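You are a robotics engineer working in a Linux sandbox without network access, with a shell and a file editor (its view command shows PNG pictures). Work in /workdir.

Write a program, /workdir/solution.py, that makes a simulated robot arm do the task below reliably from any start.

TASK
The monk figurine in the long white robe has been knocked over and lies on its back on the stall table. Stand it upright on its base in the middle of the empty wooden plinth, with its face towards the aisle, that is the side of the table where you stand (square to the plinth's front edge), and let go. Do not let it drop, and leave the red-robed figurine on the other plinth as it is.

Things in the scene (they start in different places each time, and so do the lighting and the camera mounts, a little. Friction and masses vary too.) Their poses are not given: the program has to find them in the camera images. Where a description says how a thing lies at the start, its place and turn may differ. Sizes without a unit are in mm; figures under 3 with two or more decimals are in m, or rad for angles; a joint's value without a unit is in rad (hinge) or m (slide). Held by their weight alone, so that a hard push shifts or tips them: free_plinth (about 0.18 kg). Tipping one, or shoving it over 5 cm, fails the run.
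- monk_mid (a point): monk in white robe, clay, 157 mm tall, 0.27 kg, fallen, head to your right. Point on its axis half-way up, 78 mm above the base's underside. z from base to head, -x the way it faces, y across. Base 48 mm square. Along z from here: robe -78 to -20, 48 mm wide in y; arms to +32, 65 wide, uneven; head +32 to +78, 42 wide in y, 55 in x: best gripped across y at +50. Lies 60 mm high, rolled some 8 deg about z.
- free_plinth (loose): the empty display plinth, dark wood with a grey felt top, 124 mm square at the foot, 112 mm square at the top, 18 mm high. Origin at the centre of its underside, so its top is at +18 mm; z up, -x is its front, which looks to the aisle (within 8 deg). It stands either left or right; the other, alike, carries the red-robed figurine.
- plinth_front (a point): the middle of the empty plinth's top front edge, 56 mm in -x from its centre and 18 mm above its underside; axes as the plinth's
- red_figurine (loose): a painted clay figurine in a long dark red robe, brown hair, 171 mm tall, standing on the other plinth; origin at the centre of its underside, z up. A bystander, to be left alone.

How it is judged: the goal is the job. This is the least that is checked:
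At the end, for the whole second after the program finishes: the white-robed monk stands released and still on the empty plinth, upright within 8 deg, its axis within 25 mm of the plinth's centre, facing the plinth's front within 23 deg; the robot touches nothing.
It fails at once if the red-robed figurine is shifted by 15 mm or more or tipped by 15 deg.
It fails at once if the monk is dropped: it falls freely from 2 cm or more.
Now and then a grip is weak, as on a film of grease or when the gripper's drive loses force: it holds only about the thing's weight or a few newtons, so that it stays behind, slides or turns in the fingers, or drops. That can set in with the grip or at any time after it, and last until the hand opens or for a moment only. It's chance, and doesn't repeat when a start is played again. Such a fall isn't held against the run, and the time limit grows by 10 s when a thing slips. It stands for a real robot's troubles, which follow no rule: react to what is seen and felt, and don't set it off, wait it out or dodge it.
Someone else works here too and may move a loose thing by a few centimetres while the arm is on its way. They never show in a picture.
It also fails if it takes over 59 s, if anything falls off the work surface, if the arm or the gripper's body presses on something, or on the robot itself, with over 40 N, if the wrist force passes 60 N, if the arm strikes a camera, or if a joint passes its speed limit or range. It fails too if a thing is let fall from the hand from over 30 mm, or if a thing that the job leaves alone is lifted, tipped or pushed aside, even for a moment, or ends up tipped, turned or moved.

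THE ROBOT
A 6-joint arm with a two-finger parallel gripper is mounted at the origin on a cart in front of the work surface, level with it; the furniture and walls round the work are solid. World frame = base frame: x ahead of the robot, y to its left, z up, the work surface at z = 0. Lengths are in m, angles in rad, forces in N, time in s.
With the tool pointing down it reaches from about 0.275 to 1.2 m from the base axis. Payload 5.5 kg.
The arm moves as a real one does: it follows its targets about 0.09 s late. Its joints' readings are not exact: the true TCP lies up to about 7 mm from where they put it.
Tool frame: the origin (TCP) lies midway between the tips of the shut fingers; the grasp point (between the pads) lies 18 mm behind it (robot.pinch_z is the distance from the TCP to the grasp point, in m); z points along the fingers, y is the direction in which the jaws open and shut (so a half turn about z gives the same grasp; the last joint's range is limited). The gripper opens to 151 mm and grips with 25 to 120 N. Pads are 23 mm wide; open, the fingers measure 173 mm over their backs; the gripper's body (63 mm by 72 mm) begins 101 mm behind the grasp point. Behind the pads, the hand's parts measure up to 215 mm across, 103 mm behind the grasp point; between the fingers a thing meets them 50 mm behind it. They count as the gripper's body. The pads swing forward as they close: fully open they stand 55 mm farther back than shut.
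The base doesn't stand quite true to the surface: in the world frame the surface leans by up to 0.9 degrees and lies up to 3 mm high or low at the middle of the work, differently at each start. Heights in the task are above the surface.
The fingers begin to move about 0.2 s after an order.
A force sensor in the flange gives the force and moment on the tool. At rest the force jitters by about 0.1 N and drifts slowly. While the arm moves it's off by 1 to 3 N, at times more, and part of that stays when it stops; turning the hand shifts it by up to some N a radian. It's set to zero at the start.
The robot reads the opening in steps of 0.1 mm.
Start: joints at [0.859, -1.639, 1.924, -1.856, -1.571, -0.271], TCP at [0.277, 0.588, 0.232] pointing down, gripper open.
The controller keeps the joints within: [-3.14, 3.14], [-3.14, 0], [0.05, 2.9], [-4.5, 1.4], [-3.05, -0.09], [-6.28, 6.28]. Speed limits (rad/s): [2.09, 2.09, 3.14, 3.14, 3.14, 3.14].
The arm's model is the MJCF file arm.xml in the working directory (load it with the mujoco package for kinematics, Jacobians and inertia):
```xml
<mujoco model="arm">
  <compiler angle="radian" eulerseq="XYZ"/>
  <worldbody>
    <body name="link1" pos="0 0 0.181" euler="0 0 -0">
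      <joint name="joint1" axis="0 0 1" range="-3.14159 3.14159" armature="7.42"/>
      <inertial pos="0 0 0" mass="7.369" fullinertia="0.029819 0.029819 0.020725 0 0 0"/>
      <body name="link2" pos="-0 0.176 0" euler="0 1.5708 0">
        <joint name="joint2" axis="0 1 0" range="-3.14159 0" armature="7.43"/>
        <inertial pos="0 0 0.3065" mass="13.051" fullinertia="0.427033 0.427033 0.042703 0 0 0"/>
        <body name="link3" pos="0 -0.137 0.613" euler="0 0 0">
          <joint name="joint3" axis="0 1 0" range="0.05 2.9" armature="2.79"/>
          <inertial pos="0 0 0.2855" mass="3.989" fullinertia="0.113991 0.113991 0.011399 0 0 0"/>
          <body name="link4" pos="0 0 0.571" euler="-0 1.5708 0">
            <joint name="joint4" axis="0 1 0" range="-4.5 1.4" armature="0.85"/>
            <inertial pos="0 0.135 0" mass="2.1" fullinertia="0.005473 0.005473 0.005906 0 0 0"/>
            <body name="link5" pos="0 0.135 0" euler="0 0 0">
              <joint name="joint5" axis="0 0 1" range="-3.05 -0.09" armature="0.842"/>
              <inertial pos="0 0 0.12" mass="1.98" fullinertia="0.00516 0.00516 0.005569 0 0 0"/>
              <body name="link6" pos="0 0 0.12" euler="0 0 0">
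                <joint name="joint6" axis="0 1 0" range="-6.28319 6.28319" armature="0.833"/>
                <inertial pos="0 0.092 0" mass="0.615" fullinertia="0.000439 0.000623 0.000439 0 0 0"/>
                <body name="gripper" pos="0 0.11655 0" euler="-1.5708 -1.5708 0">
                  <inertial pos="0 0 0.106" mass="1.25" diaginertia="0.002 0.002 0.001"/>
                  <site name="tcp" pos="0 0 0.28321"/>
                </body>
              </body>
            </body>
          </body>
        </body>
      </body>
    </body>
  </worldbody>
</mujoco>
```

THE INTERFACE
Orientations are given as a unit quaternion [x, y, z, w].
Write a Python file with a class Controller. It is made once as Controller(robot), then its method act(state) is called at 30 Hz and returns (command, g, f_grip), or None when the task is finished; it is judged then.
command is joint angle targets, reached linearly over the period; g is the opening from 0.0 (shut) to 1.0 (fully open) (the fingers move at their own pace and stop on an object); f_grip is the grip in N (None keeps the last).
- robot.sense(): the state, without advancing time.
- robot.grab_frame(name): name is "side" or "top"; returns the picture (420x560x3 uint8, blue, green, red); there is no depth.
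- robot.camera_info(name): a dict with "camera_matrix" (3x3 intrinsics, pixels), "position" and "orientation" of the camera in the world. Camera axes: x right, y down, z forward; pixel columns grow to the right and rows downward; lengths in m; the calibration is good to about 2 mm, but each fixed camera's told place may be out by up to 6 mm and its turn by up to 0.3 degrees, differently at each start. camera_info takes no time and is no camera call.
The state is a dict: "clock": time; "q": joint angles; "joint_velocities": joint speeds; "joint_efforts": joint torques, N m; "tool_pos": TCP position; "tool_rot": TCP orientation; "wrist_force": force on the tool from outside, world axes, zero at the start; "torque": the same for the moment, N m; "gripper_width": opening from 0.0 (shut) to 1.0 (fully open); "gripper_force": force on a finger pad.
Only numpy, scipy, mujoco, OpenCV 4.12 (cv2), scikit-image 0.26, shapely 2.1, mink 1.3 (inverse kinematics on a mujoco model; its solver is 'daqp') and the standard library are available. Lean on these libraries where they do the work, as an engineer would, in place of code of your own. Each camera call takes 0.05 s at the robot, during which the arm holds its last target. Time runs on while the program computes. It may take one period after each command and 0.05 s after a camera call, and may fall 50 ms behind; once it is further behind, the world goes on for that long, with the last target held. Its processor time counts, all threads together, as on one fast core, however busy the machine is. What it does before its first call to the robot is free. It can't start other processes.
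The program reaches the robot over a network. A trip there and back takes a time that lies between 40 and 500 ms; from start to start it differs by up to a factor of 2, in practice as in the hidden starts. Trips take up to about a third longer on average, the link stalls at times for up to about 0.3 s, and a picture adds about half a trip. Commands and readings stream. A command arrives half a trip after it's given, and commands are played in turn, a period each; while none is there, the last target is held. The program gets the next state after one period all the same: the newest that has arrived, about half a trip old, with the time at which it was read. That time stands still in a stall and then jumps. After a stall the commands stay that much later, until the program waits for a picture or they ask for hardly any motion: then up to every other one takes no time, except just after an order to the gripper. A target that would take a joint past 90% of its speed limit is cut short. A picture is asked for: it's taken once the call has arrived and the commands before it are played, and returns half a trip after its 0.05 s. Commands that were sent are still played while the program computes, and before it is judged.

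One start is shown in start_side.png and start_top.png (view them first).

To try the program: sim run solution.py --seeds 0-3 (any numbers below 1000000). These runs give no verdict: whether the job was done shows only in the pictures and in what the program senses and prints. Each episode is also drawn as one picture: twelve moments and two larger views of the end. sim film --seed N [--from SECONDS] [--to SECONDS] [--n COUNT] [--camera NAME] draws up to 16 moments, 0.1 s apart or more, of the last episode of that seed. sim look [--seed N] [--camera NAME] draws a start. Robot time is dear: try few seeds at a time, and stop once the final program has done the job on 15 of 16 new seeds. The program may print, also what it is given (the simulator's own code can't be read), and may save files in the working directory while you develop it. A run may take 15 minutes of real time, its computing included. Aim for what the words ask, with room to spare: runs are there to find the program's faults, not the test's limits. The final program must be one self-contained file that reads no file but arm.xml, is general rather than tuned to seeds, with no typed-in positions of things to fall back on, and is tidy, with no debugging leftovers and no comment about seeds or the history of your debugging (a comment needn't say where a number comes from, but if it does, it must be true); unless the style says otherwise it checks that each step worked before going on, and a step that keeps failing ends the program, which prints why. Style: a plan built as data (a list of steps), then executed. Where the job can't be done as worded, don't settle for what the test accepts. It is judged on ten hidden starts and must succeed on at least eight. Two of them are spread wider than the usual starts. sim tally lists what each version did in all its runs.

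View /workdir/start_side.png

View /workdir/start_top.png

```bash
cd /workdir; ls -la; sim --help; sim run --help; sim look --help; sim film --help; nproc; python -V
```

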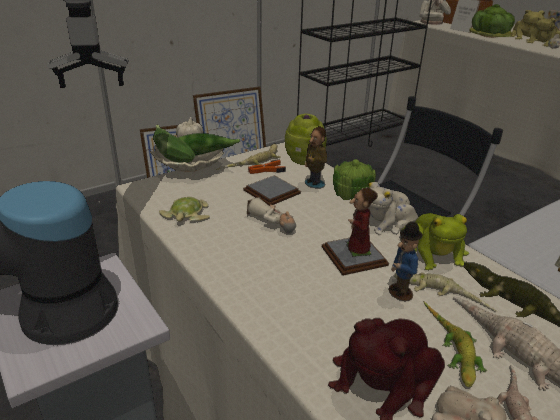

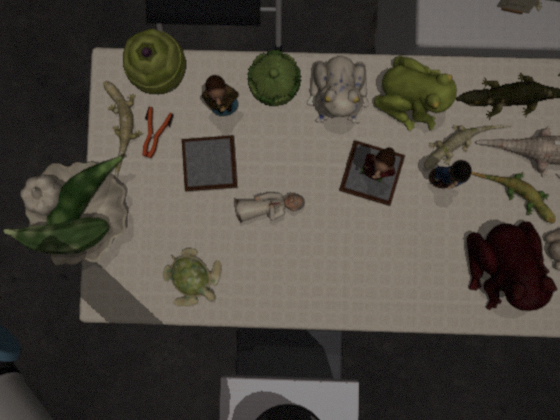

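```text
total 744
drwxr-xr-x  3 agent agent   4096 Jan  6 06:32 .
drwxr-xr-x 23 root  root    4096 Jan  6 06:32 ..
-rw-r--r--  1 agent agent   1917 Jan  1  1970 arm.xml
drwxr-xr-x  2 agent agent   4096 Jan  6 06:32 pics
-rw-r--r--  1 agent agent 376639 Jan  1  1970 start_side.png
-rw-r--r--  1 agent agent 366689 Jan  1  1970 start_top.png
usage: sim [-h] {run,look,film,tally} ...

positional arguments:
  {run,look,film,tally}

options:
  -h, --help            show this help message and exit
usage: sim run [-h] [--seeds SEEDS] [--film] program

positional arguments:
  program

options:
  -h, --help     show this help message and exit
  --seeds SEEDS
  --film
usage: sim look [-h] [--seed SEED] [--camera CAMERA]

options:
  -h, --help       show this help message and exit
  --seed SEED
  --camera CAMERA
usage: sim film [-h] [--seed SEED] [--from START] [--to STOP] [--n N]
                [--camera CAMERA]

options:
  -h, --help       show this help message and exit
  --seed SEED
  --from START
  --to STOP
  --n N
  --camera CAMERA
4
Python 3.13.15
```

```bash
cd /workdir; for s in 0 1 2; do sim look --seed $s; done; sim look --seed 0 --camera top; ls -la pics; sim tally
```

```text
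picture: /workdir/pics/look_1.png
picture: /workdir/pics/look_2.png
picture: /workdir/pics/look_3.png
picture: /workdir/pics/look_4.png
total 1468
drwxr-xr-x 2 agent agent   4096 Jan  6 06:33 .
drwxr-xr-x 3 agent agent   4096 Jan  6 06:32 ..
-rw-r--r-- 1 agent agent 372982 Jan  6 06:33 look_1.png
-rw-r--r-- 1 agent agent 374381 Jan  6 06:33 look_2.png
-rw-r--r-- 1 agent agent 375922 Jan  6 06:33 look_3.png
-rw-r--r-- 1 agent agent 360906 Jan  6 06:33 look_4.png
no runs yet
```

```bash
cd /workdir; mkdir -p data; cat > probe.py <<'E'
import numpy as np, cv2, pickle, time, os
class Controller:
    def __init__(s, robot):
        s.r=robot
    def act(s, st):
        r=s.r; d={'st':st}
        for n in ('top','side'):
            t=r.sense()['clock']
            d[n]=[r.grab_frame(n) for _ in range(2)]; d[n+'_info']=r.camera_info(n)
            print(n, t, r.sense()['clock'], d[n+'_info'])
        print(st, r.pinch_z, [a for a in dir(r) if a[0]!='_'])
        k=len(os.listdir('/workdir/data'))
        pickle.dump(d,open(f'/workdir/data/p{k}.pkl','wb'))
        return None
E
sim run probe.py --seeds 0-1; ls data
for s in $(seq 1 15); do sim look --seed $s --camera top; done >/dev/null; ls pics
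```

```text
seed 0: ran (2.44 s)
  peaks (forces smoothed over 0.04 s; joint_speed as a share of its limit): {'wrist_N': 0.05, 'joint_speed': 0.0}
  printed:
    top 0.0 0.5167 {'camera_matrix': array([[592.18544557,   0.        , 279.17581667],
           [  0.        , 592.18544557, 206.99743097],
           [  0.        ,   0.        ,   1.        ]]), 'position': array([0.49281506, 0.03596292, 1.36633793]), 'orientation': array([ 0.70777665, -0.70599532,  0.01502377, -0.01992739])}
    side 0.5167 1.0667 {'camera_matrix': array([[505.40262517,   0.        , 280.41492038],
           [  0.        , 505.40262517, 210.66699052],
           [  0.        ,   0.        ,   1.        ]]), 'position': array([-0.1296448 , -0.90483384,  0.70328624]), 'orientation': array([ 0.8183066 , -0.27962743,  0.14797346, -0.47988193])}
    {'clock': 0.0, 'q': array([ 0.85898829, -1.63870638,  1.9242223 , -1.85629551, -1.57080155,
           -0.27103051]), 'joint_velocities': array([ 6.53982896e-04, -2.99658669e-04, -7.42971605e-04, -6.47729919e-04,
           -1.36478663e-03,  8.04435650e-05]), 'joint_efforts': array([ 1.86658560e-02, -4.11684452e+01, -4.69778879e+01, -4.55124307e+00,
           -4.96758672e-02,  2.74409912e-02]), 'tool_pos': array([0.27734062, 0.58786437, 0.23199943]), 'tool_rot': array([ 8.44583566e-01,  5.35423757e-01, -7.25657715e-06,  4.92682258e-06]), 'wrist_force': array([0., 0., 0.]), 'torque': array([-4.07764706e-05, -5.73737968e-04,  3.47060064e-04]), 'gripper_force': 0.0, 'gripper_width': 1.0} 0.018 ['Unreachable', 'camera_info', 'grab_frame', 'pinch_z', 'sense']
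seed 1: ran (2.74 s)
  peaks (forces smoothed over 0.04 s; joint_speed as a share of its limit): {'wrist_N': 0.03, 'joint_speed': 0.0}
  printed:
    top 0.0 0.6083 {'camera_matrix': array([[592.18544557,   0.        , 279.17581667],
           [  0.        , 592.18544557, 206.99743097],
           [  0.        ,   0.        ,   1.        ]]), 'position': array([0.50911895, 0.03779605, 1.35950584]), 'orientation': array([-0.70027166,  0.71383879, -0.00707417,  0.00193596])}
    side 0.6083 1.325 {'camera_matrix': array([[505.40262517,   0.        , 280.41492038],
           [  0.        , 505.40262517, 210.66699052],
           [  0.        ,   0.        ,   1.        ]]), 'position': array([-0.1030993 , -0.89333398,  0.74017245]), 'orientation': array([ 0.8317917 , -0.27693849,  0.141896  , -0.45966636])}
    {'clock': 0.0, 'q': array([ 0.85900249, -1.6386932 ,  1.92420266, -1.85630977, -1.5707975 ,
           -0.27099289]), 'joint_velocities': array([-0.00028261,  0.00010986, -0.00138112,  0.0004498 ,  0.0013665 ,
            0.00084644]), 'joint_efforts': array([-6.08888654e-01, -4.00243825e+01, -4.71793511e+01, -4.58818841e+00,
            1.57982786e-02,  6.37918631e-02]), 'tool_pos': array([0.2773424 , 0.58788253, 0.23200601]), 'tool_rot': array([ 8.44589836e-01,  5.35413867e-01,  2.07609718e-06, -1.39165194e-08]), 'wrist_force': array([0., 0., 0.]), 'torque': array([0.00664995, 0.00443304, 0.00250577]), 'gripper_force': 0.0, 'gripper_width': 1.0} 0.018 ['Unreachable', 'camera_info', 'grab_frame', 'pinch_z', 'sense']
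2 run
p0.pkl
p1.pkl
look_1.png
look_10.png
look_11.png
look_12.png
look_13.png
look_14.png
look_15.png
look_16.png
look_17.png
look_18.png
look_19.png
look_2.png
look_3.png
look_4.png
look_5.png
look_6.png
look_7.png
look_8.png
look_9.png
```

```bash
cd /workdir; cat > m.py <<'E'
import cv2, numpy as np, pickle
ims=[cv2.imread(f'pics/look_{i}.png') for i in range(4,20)]
c=[cv2.resize(i[40:340,80:480],None,fx=1.2,fy=1.2,interpolation=cv2.INTER_CUBIC) for i in ims]
cv2.imwrite('a.png',np.vstack([np.hstack(c[i*4:i*4+4]) for i in range(4)]))
d=pickle.load(open('data/p0.pkl','rb'))
cv2.imwrite('b.png',np.vstack([cv2.resize(d['top'][0][90:270,140:440],None,fx=5,fy=5,interpolation=cv2.INTER_CUBIC),cv2.resize(d['side'][0][120:300,160:460],None,fx=5,fy=5,interpolation=cv2.INTER_CUBIC)]))
print(np.std(d['top'][0].astype(float)-d['top'][1]))
E
python m.py
```

View /workdir/a.png

View /workdir/b.png

```text
3.132391397935648
```

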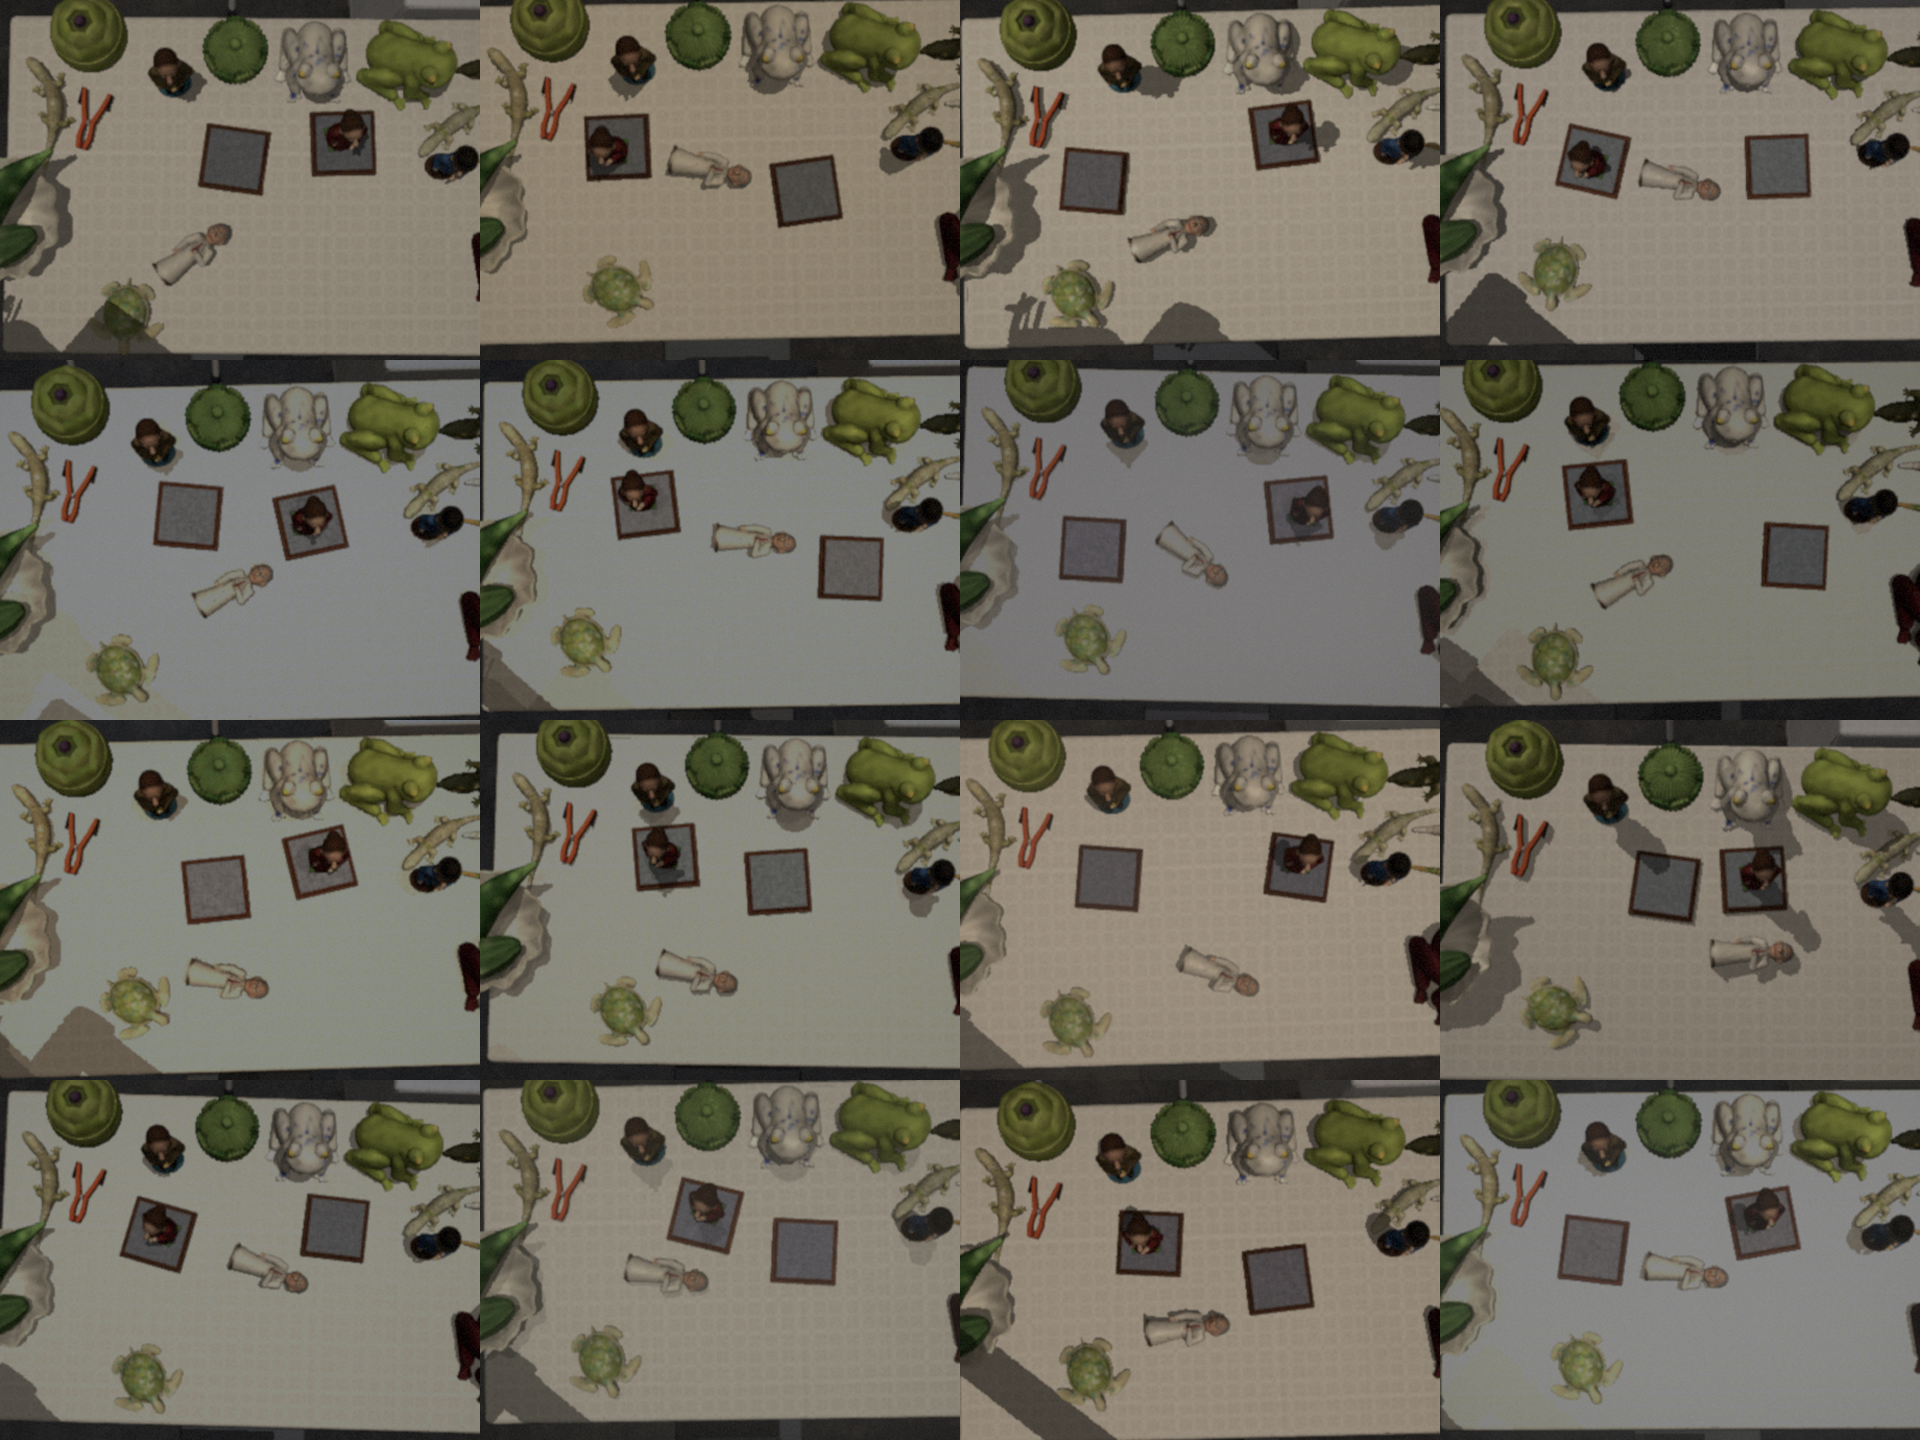

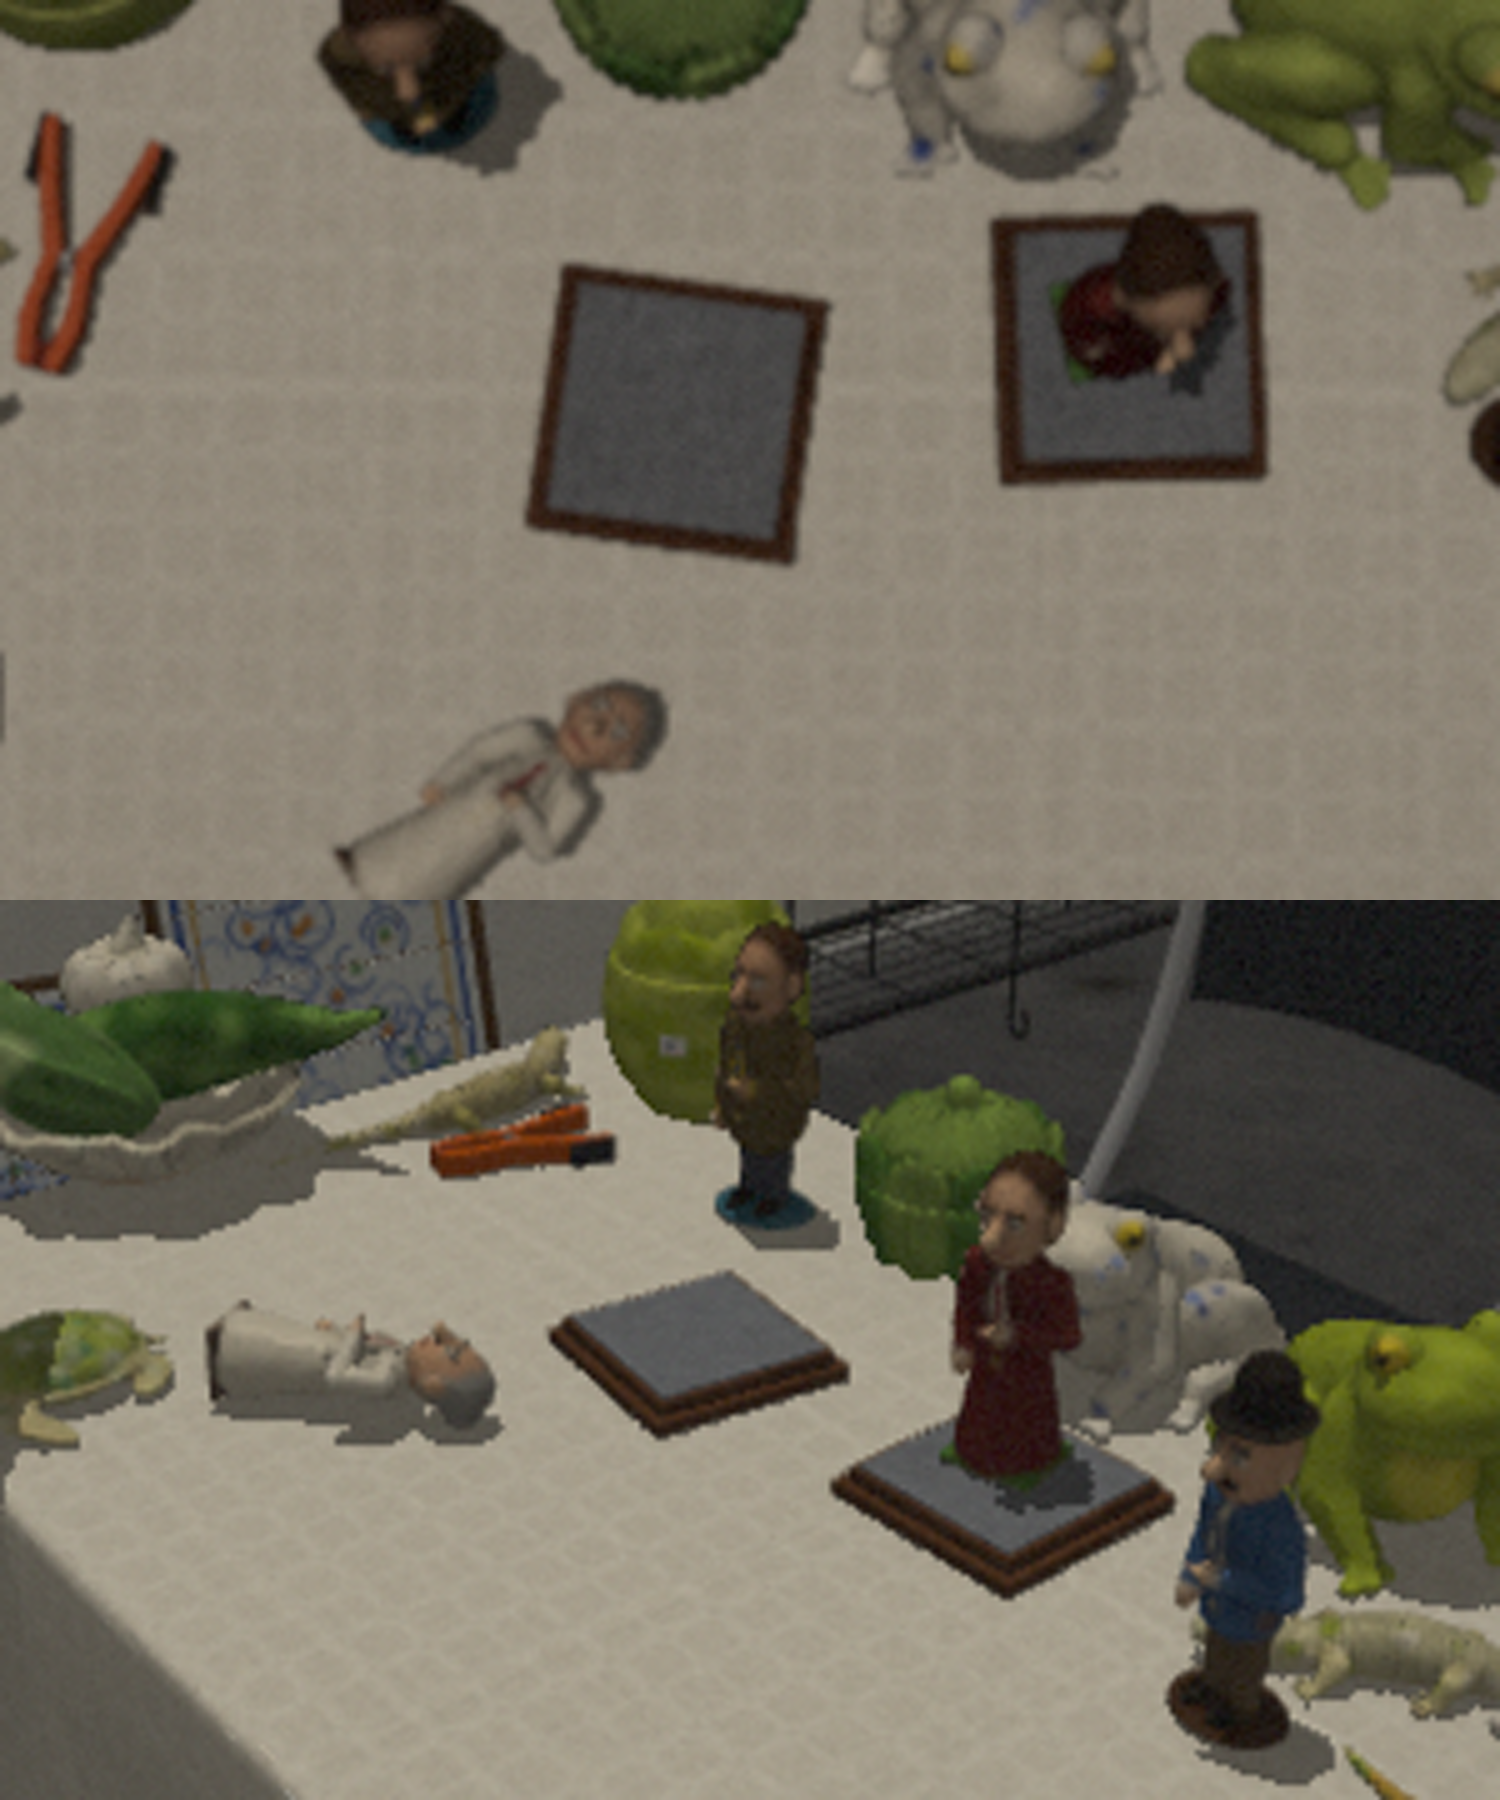

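```bash
cd /workdir; cat > kin.py <<'E'
import numpy as np, mujoco, mink
from scipy.spatial.transform import Rotation as Rot, Slerp
m=mujoco.MjModel.from_xml_path('/workdir/arm.xml'); cfg=mink.Configuration(m)
task=mink.FrameTask('tcp','site',1.0,0.5,lm_damping=1e-3)
Q0=np.array([0.859,-1.639,1.924,-1.856,-1.571,-0.271])
def fk(q):
    cfg.update(q); s=cfg.data.site('tcp'); return s.xpos.copy(), s.xmat.reshape(3,3).copy()
def ik(p,R,q):
    cfg.update(q); task.set_target(mink.SE3.from_rotation_and_translation(mink.SO3.from_matrix(R),p))
    for i in range(60):
        v=mink.solve_ik(cfg,[task],1.0,'daqp',1e-6,limits=[])
        v*=min(1,0.4/max(abs(v).max(),1e-9)); cfg.integrate_inplace(v,1.0)
        if abs(v).max()<1e-5: return cfg.q.copy()
    return None
def frame(z,y):
    z=np.array(z,float);z/=np.linalg.norm(z);y=np.array(y,float);y-=y@z*z;y/=np.linalg.norm(y);return np.c_[np.cross(y,z),y,z]
def proj(info,P):
    R=Rot.from_quat(info['orientation']).as_matrix(); c=(P-info['position'])@R; u=c@info['camera_matrix'].T; return u[...,:2]/u[...,2:]
def back(info,uv,z):
    R=Rot.from_quat(info['orientation']).as_matrix(); d=R@np.linalg.solve(info['camera_matrix'],[*uv,1]); return info['position']+d*(z-info['position'][2])/d[2]
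E
cat > t.py <<'E'
from kin import *; import pickle,time
np.set_printoptions(precision=3,suppress=True)
print(fk(Q0))
d=pickle.load(open('data/p0.pkl','rb')); T=d['top_info']
f=lambda u,v,z: back(T,(140+(u+.5)/5-.5,90+(v+.5)/5-.5),z)
print('head',f(615,725,.035),'plinth',f(678,413,.018),'base',f(365,900,.03), 'red',f(1128,348,.018))
t0=time.time()
for x in (.53,.58,.64):
  for y in (-.25,0,.25):
    for t in (30,40,50,60):
        a=np.radians(t); R=frame([np.sin(a),0,-np.cos(a)],[0,-1,0]); q=ik(np.array([x,y,.146])+R[:,2]*.018,R,np.array([-.3,-1.6,2.3,-2.5,-1.57,-1.5]))
        print(x,y,t,q, cfg.data.body('link4').xpos,cfg.data.body('link5').xpos)
print(time.time()-t0)
E
python t.py
```

```text
(array([0.277, 0.588, 0.232]), array([[ 0.427,  0.904,  0.   ],
       [ 0.904, -0.427,  0.   ],
       [ 0.   ,  0.   , -1.   ]]))
head [0.497 0.082 0.035] plinth [0.639 0.055 0.018] base [0.418 0.195 0.03 ] red [ 0.669 -0.151  0.018]
0.53 -0.25 30 [-1.061 -1.919  2.5   -2.426 -1.119 -0.998] [ 0.165 -0.215  0.444] [ 0.283 -0.149  0.444]
0.53 -0.25 40 [-1.198 -1.962  2.609 -2.515 -0.929 -1.099] [ 0.117 -0.192  0.403] [ 0.243 -0.143  0.403]
0.53 -0.25 50 [-1.34  -1.972  2.713 -2.579 -0.729 -1.22 ] [ 0.08  -0.168  0.36 ] [ 0.211 -0.137  0.36 ]
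0.53 -0.25 60 [-1.473 -1.933  2.805 -2.611 -0.532 -1.377] [ 0.053 -0.145  0.317] [ 0.188 -0.132  0.317]
0.53 0 30 [-0.539 -2.102  2.627 -2.556 -1.311 -0.478] [ 0.178 -0.061  0.423] [0.247 0.055 0.423]
0.53 0 40 [-0.658 -2.189  2.76  -2.728 -1.167 -0.534] [ 0.123 -0.046  0.372] [0.205 0.061 0.372]
0.53 0 50 [-0.822 -2.269  2.895 -2.879 -0.975 -0.605] [ 0.075 -0.024  0.316] [0.174 0.068 0.316]
0.53 0 60 [-1.061 -2.45   3.029 -2.852 -0.714 -0.729] [0.037 0.014 0.259] [0.155 0.08  0.259]
0.53 0.25 30 [ 0.21  -1.852  2.517 -2.75  -1.675  0.182] [0.265 0.096 0.418] [0.237 0.228 0.418]
0.53 0.25 40 [ 0.244 -1.821  2.627 -3.061 -1.726  0.188] [0.227 0.097 0.363] [0.194 0.228 0.363]
0.53 0.25 50 [ 0.282 -1.698  2.723 -3.449 -1.786  0.184] [0.199 0.098 0.301] [0.162 0.228 0.301]
0.53 0.25 60 [ 0.322 -1.452  2.787 -3.93  -1.849  0.165] [0.183 0.102 0.234] [0.14  0.23  0.234]
0.58 -0.25 30 [-0.957 -1.811  2.444 -2.525 -1.15  -0.888] [ 0.213 -0.235  0.439] [ 0.324 -0.157  0.439]
0.58 -0.25 40 [-1.071 -1.832  2.559 -2.68  -0.971 -0.952] [ 0.163 -0.217  0.394] [ 0.281 -0.152  0.394]
0.58 -0.25 50 [-1.19  -1.803  2.668 -2.854 -0.78  -1.014] [ 0.121 -0.198  0.343] [ 0.247 -0.148  0.343]
0.58 -0.25 60 [-1.302 -1.688  2.766 -3.08  -0.583 -1.067] [ 0.09  -0.181  0.287] [ 0.22  -0.145  0.287]
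0.58 0 30 [-0.464 -1.946  2.562 -2.663 -1.345 -0.409] [ 0.233 -0.073  0.422] [0.294 0.048 0.422]
0.58 0 40 [-0.547 -1.976  2.694 -2.911 -1.23  -0.436] [ 0.181 -0.065  0.369] [0.251 0.051 0.369]
0.58 0 50 [-0.65  -1.927  2.825 -3.228 -1.089 -0.454] [ 0.137 -0.055  0.309] [0.218 0.053 0.309]
0.58 0 60 [-0.772 -1.665  2.95  -3.748 -0.922 -0.453] [ 0.101 -0.044  0.243] [0.195 0.053 0.243]
0.58 0.25 30 [ 0.185 -1.758  2.454 -2.782 -1.663  0.161] [0.311 0.098 0.417] [0.287 0.231 0.417]
0.58 0.25 40 [ 0.212 -1.727  2.564 -3.095 -1.706  0.163] [0.272 0.099 0.362] [0.244 0.23  0.362]
0.58 0.25 50 [ 0.241 -1.616  2.658 -3.47  -1.755  0.157] [0.244 0.1   0.301] [0.211 0.231 0.301]
0.58 0.25 60 [ 0.271 -1.408  2.72  -3.913 -1.805  0.138] [0.226 0.103 0.234] [0.19  0.233 0.234]
0.64 -0.25 30 [-0.853 -1.694  2.366 -2.605 -1.185 -0.782] [ 0.274 -0.254  0.434] [ 0.375 -0.165  0.434]
0.64 -0.25 40 [-0.946 -1.699  2.483 -2.811 -1.022 -0.816] [ 0.222 -0.242  0.386] [ 0.332 -0.163  0.386]
0.64 -0.25 50 [-1.042 -1.646  2.591 -3.057 -0.848 -0.833] [ 0.179 -0.229  0.33 ] [ 0.296 -0.161  0.33 ]
0.64 -0.25 60 [-1.132 -1.504  2.679 -3.38  -0.67  -0.818] [ 0.146 -0.22   0.266] [ 0.268 -0.162  0.266]
0.64 0 30 [-0.398 -1.795  2.474 -2.738 -1.376 -0.349] [ 0.299 -0.083  0.42 ] [0.351 0.041 0.42 ]
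0.64 0 40 [-0.457 -1.796  2.603 -3.023 -1.283 -0.36 ] [ 0.249 -0.079  0.366] [0.309 0.042 0.366]
0.64 0 50 [-0.524 -1.715  2.721 -3.378 -1.177 -0.356] [ 0.208 -0.075  0.305] [0.275 0.042 0.305]
0.64 0 60 [-0.597 -1.493  2.817 -3.856 -1.062 -0.328] [ 0.177 -0.073  0.238] [0.253 0.039 0.238]
0.64 0.25 30 [ 0.163 -1.655  2.371 -2.804 -1.652  0.141] [0.368 0.1   0.417] [0.346 0.233 0.417]
0.64 0.25 40 [ 0.183 -1.626  2.481 -3.116 -1.688  0.141] [0.328 0.1   0.362] [0.304 0.233 0.362]
0.64 0.25 50 [ 0.205 -1.529  2.572 -3.476 -1.727  0.133] [0.299 0.102 0.3  ] [0.271 0.234 0.3  ]
0.64 0.25 60 [ 0.227 -1.356  2.632 -3.882 -1.767  0.115] [0.28  0.105 0.234] [0.25  0.236 0.234]
0.01973271369934082
```

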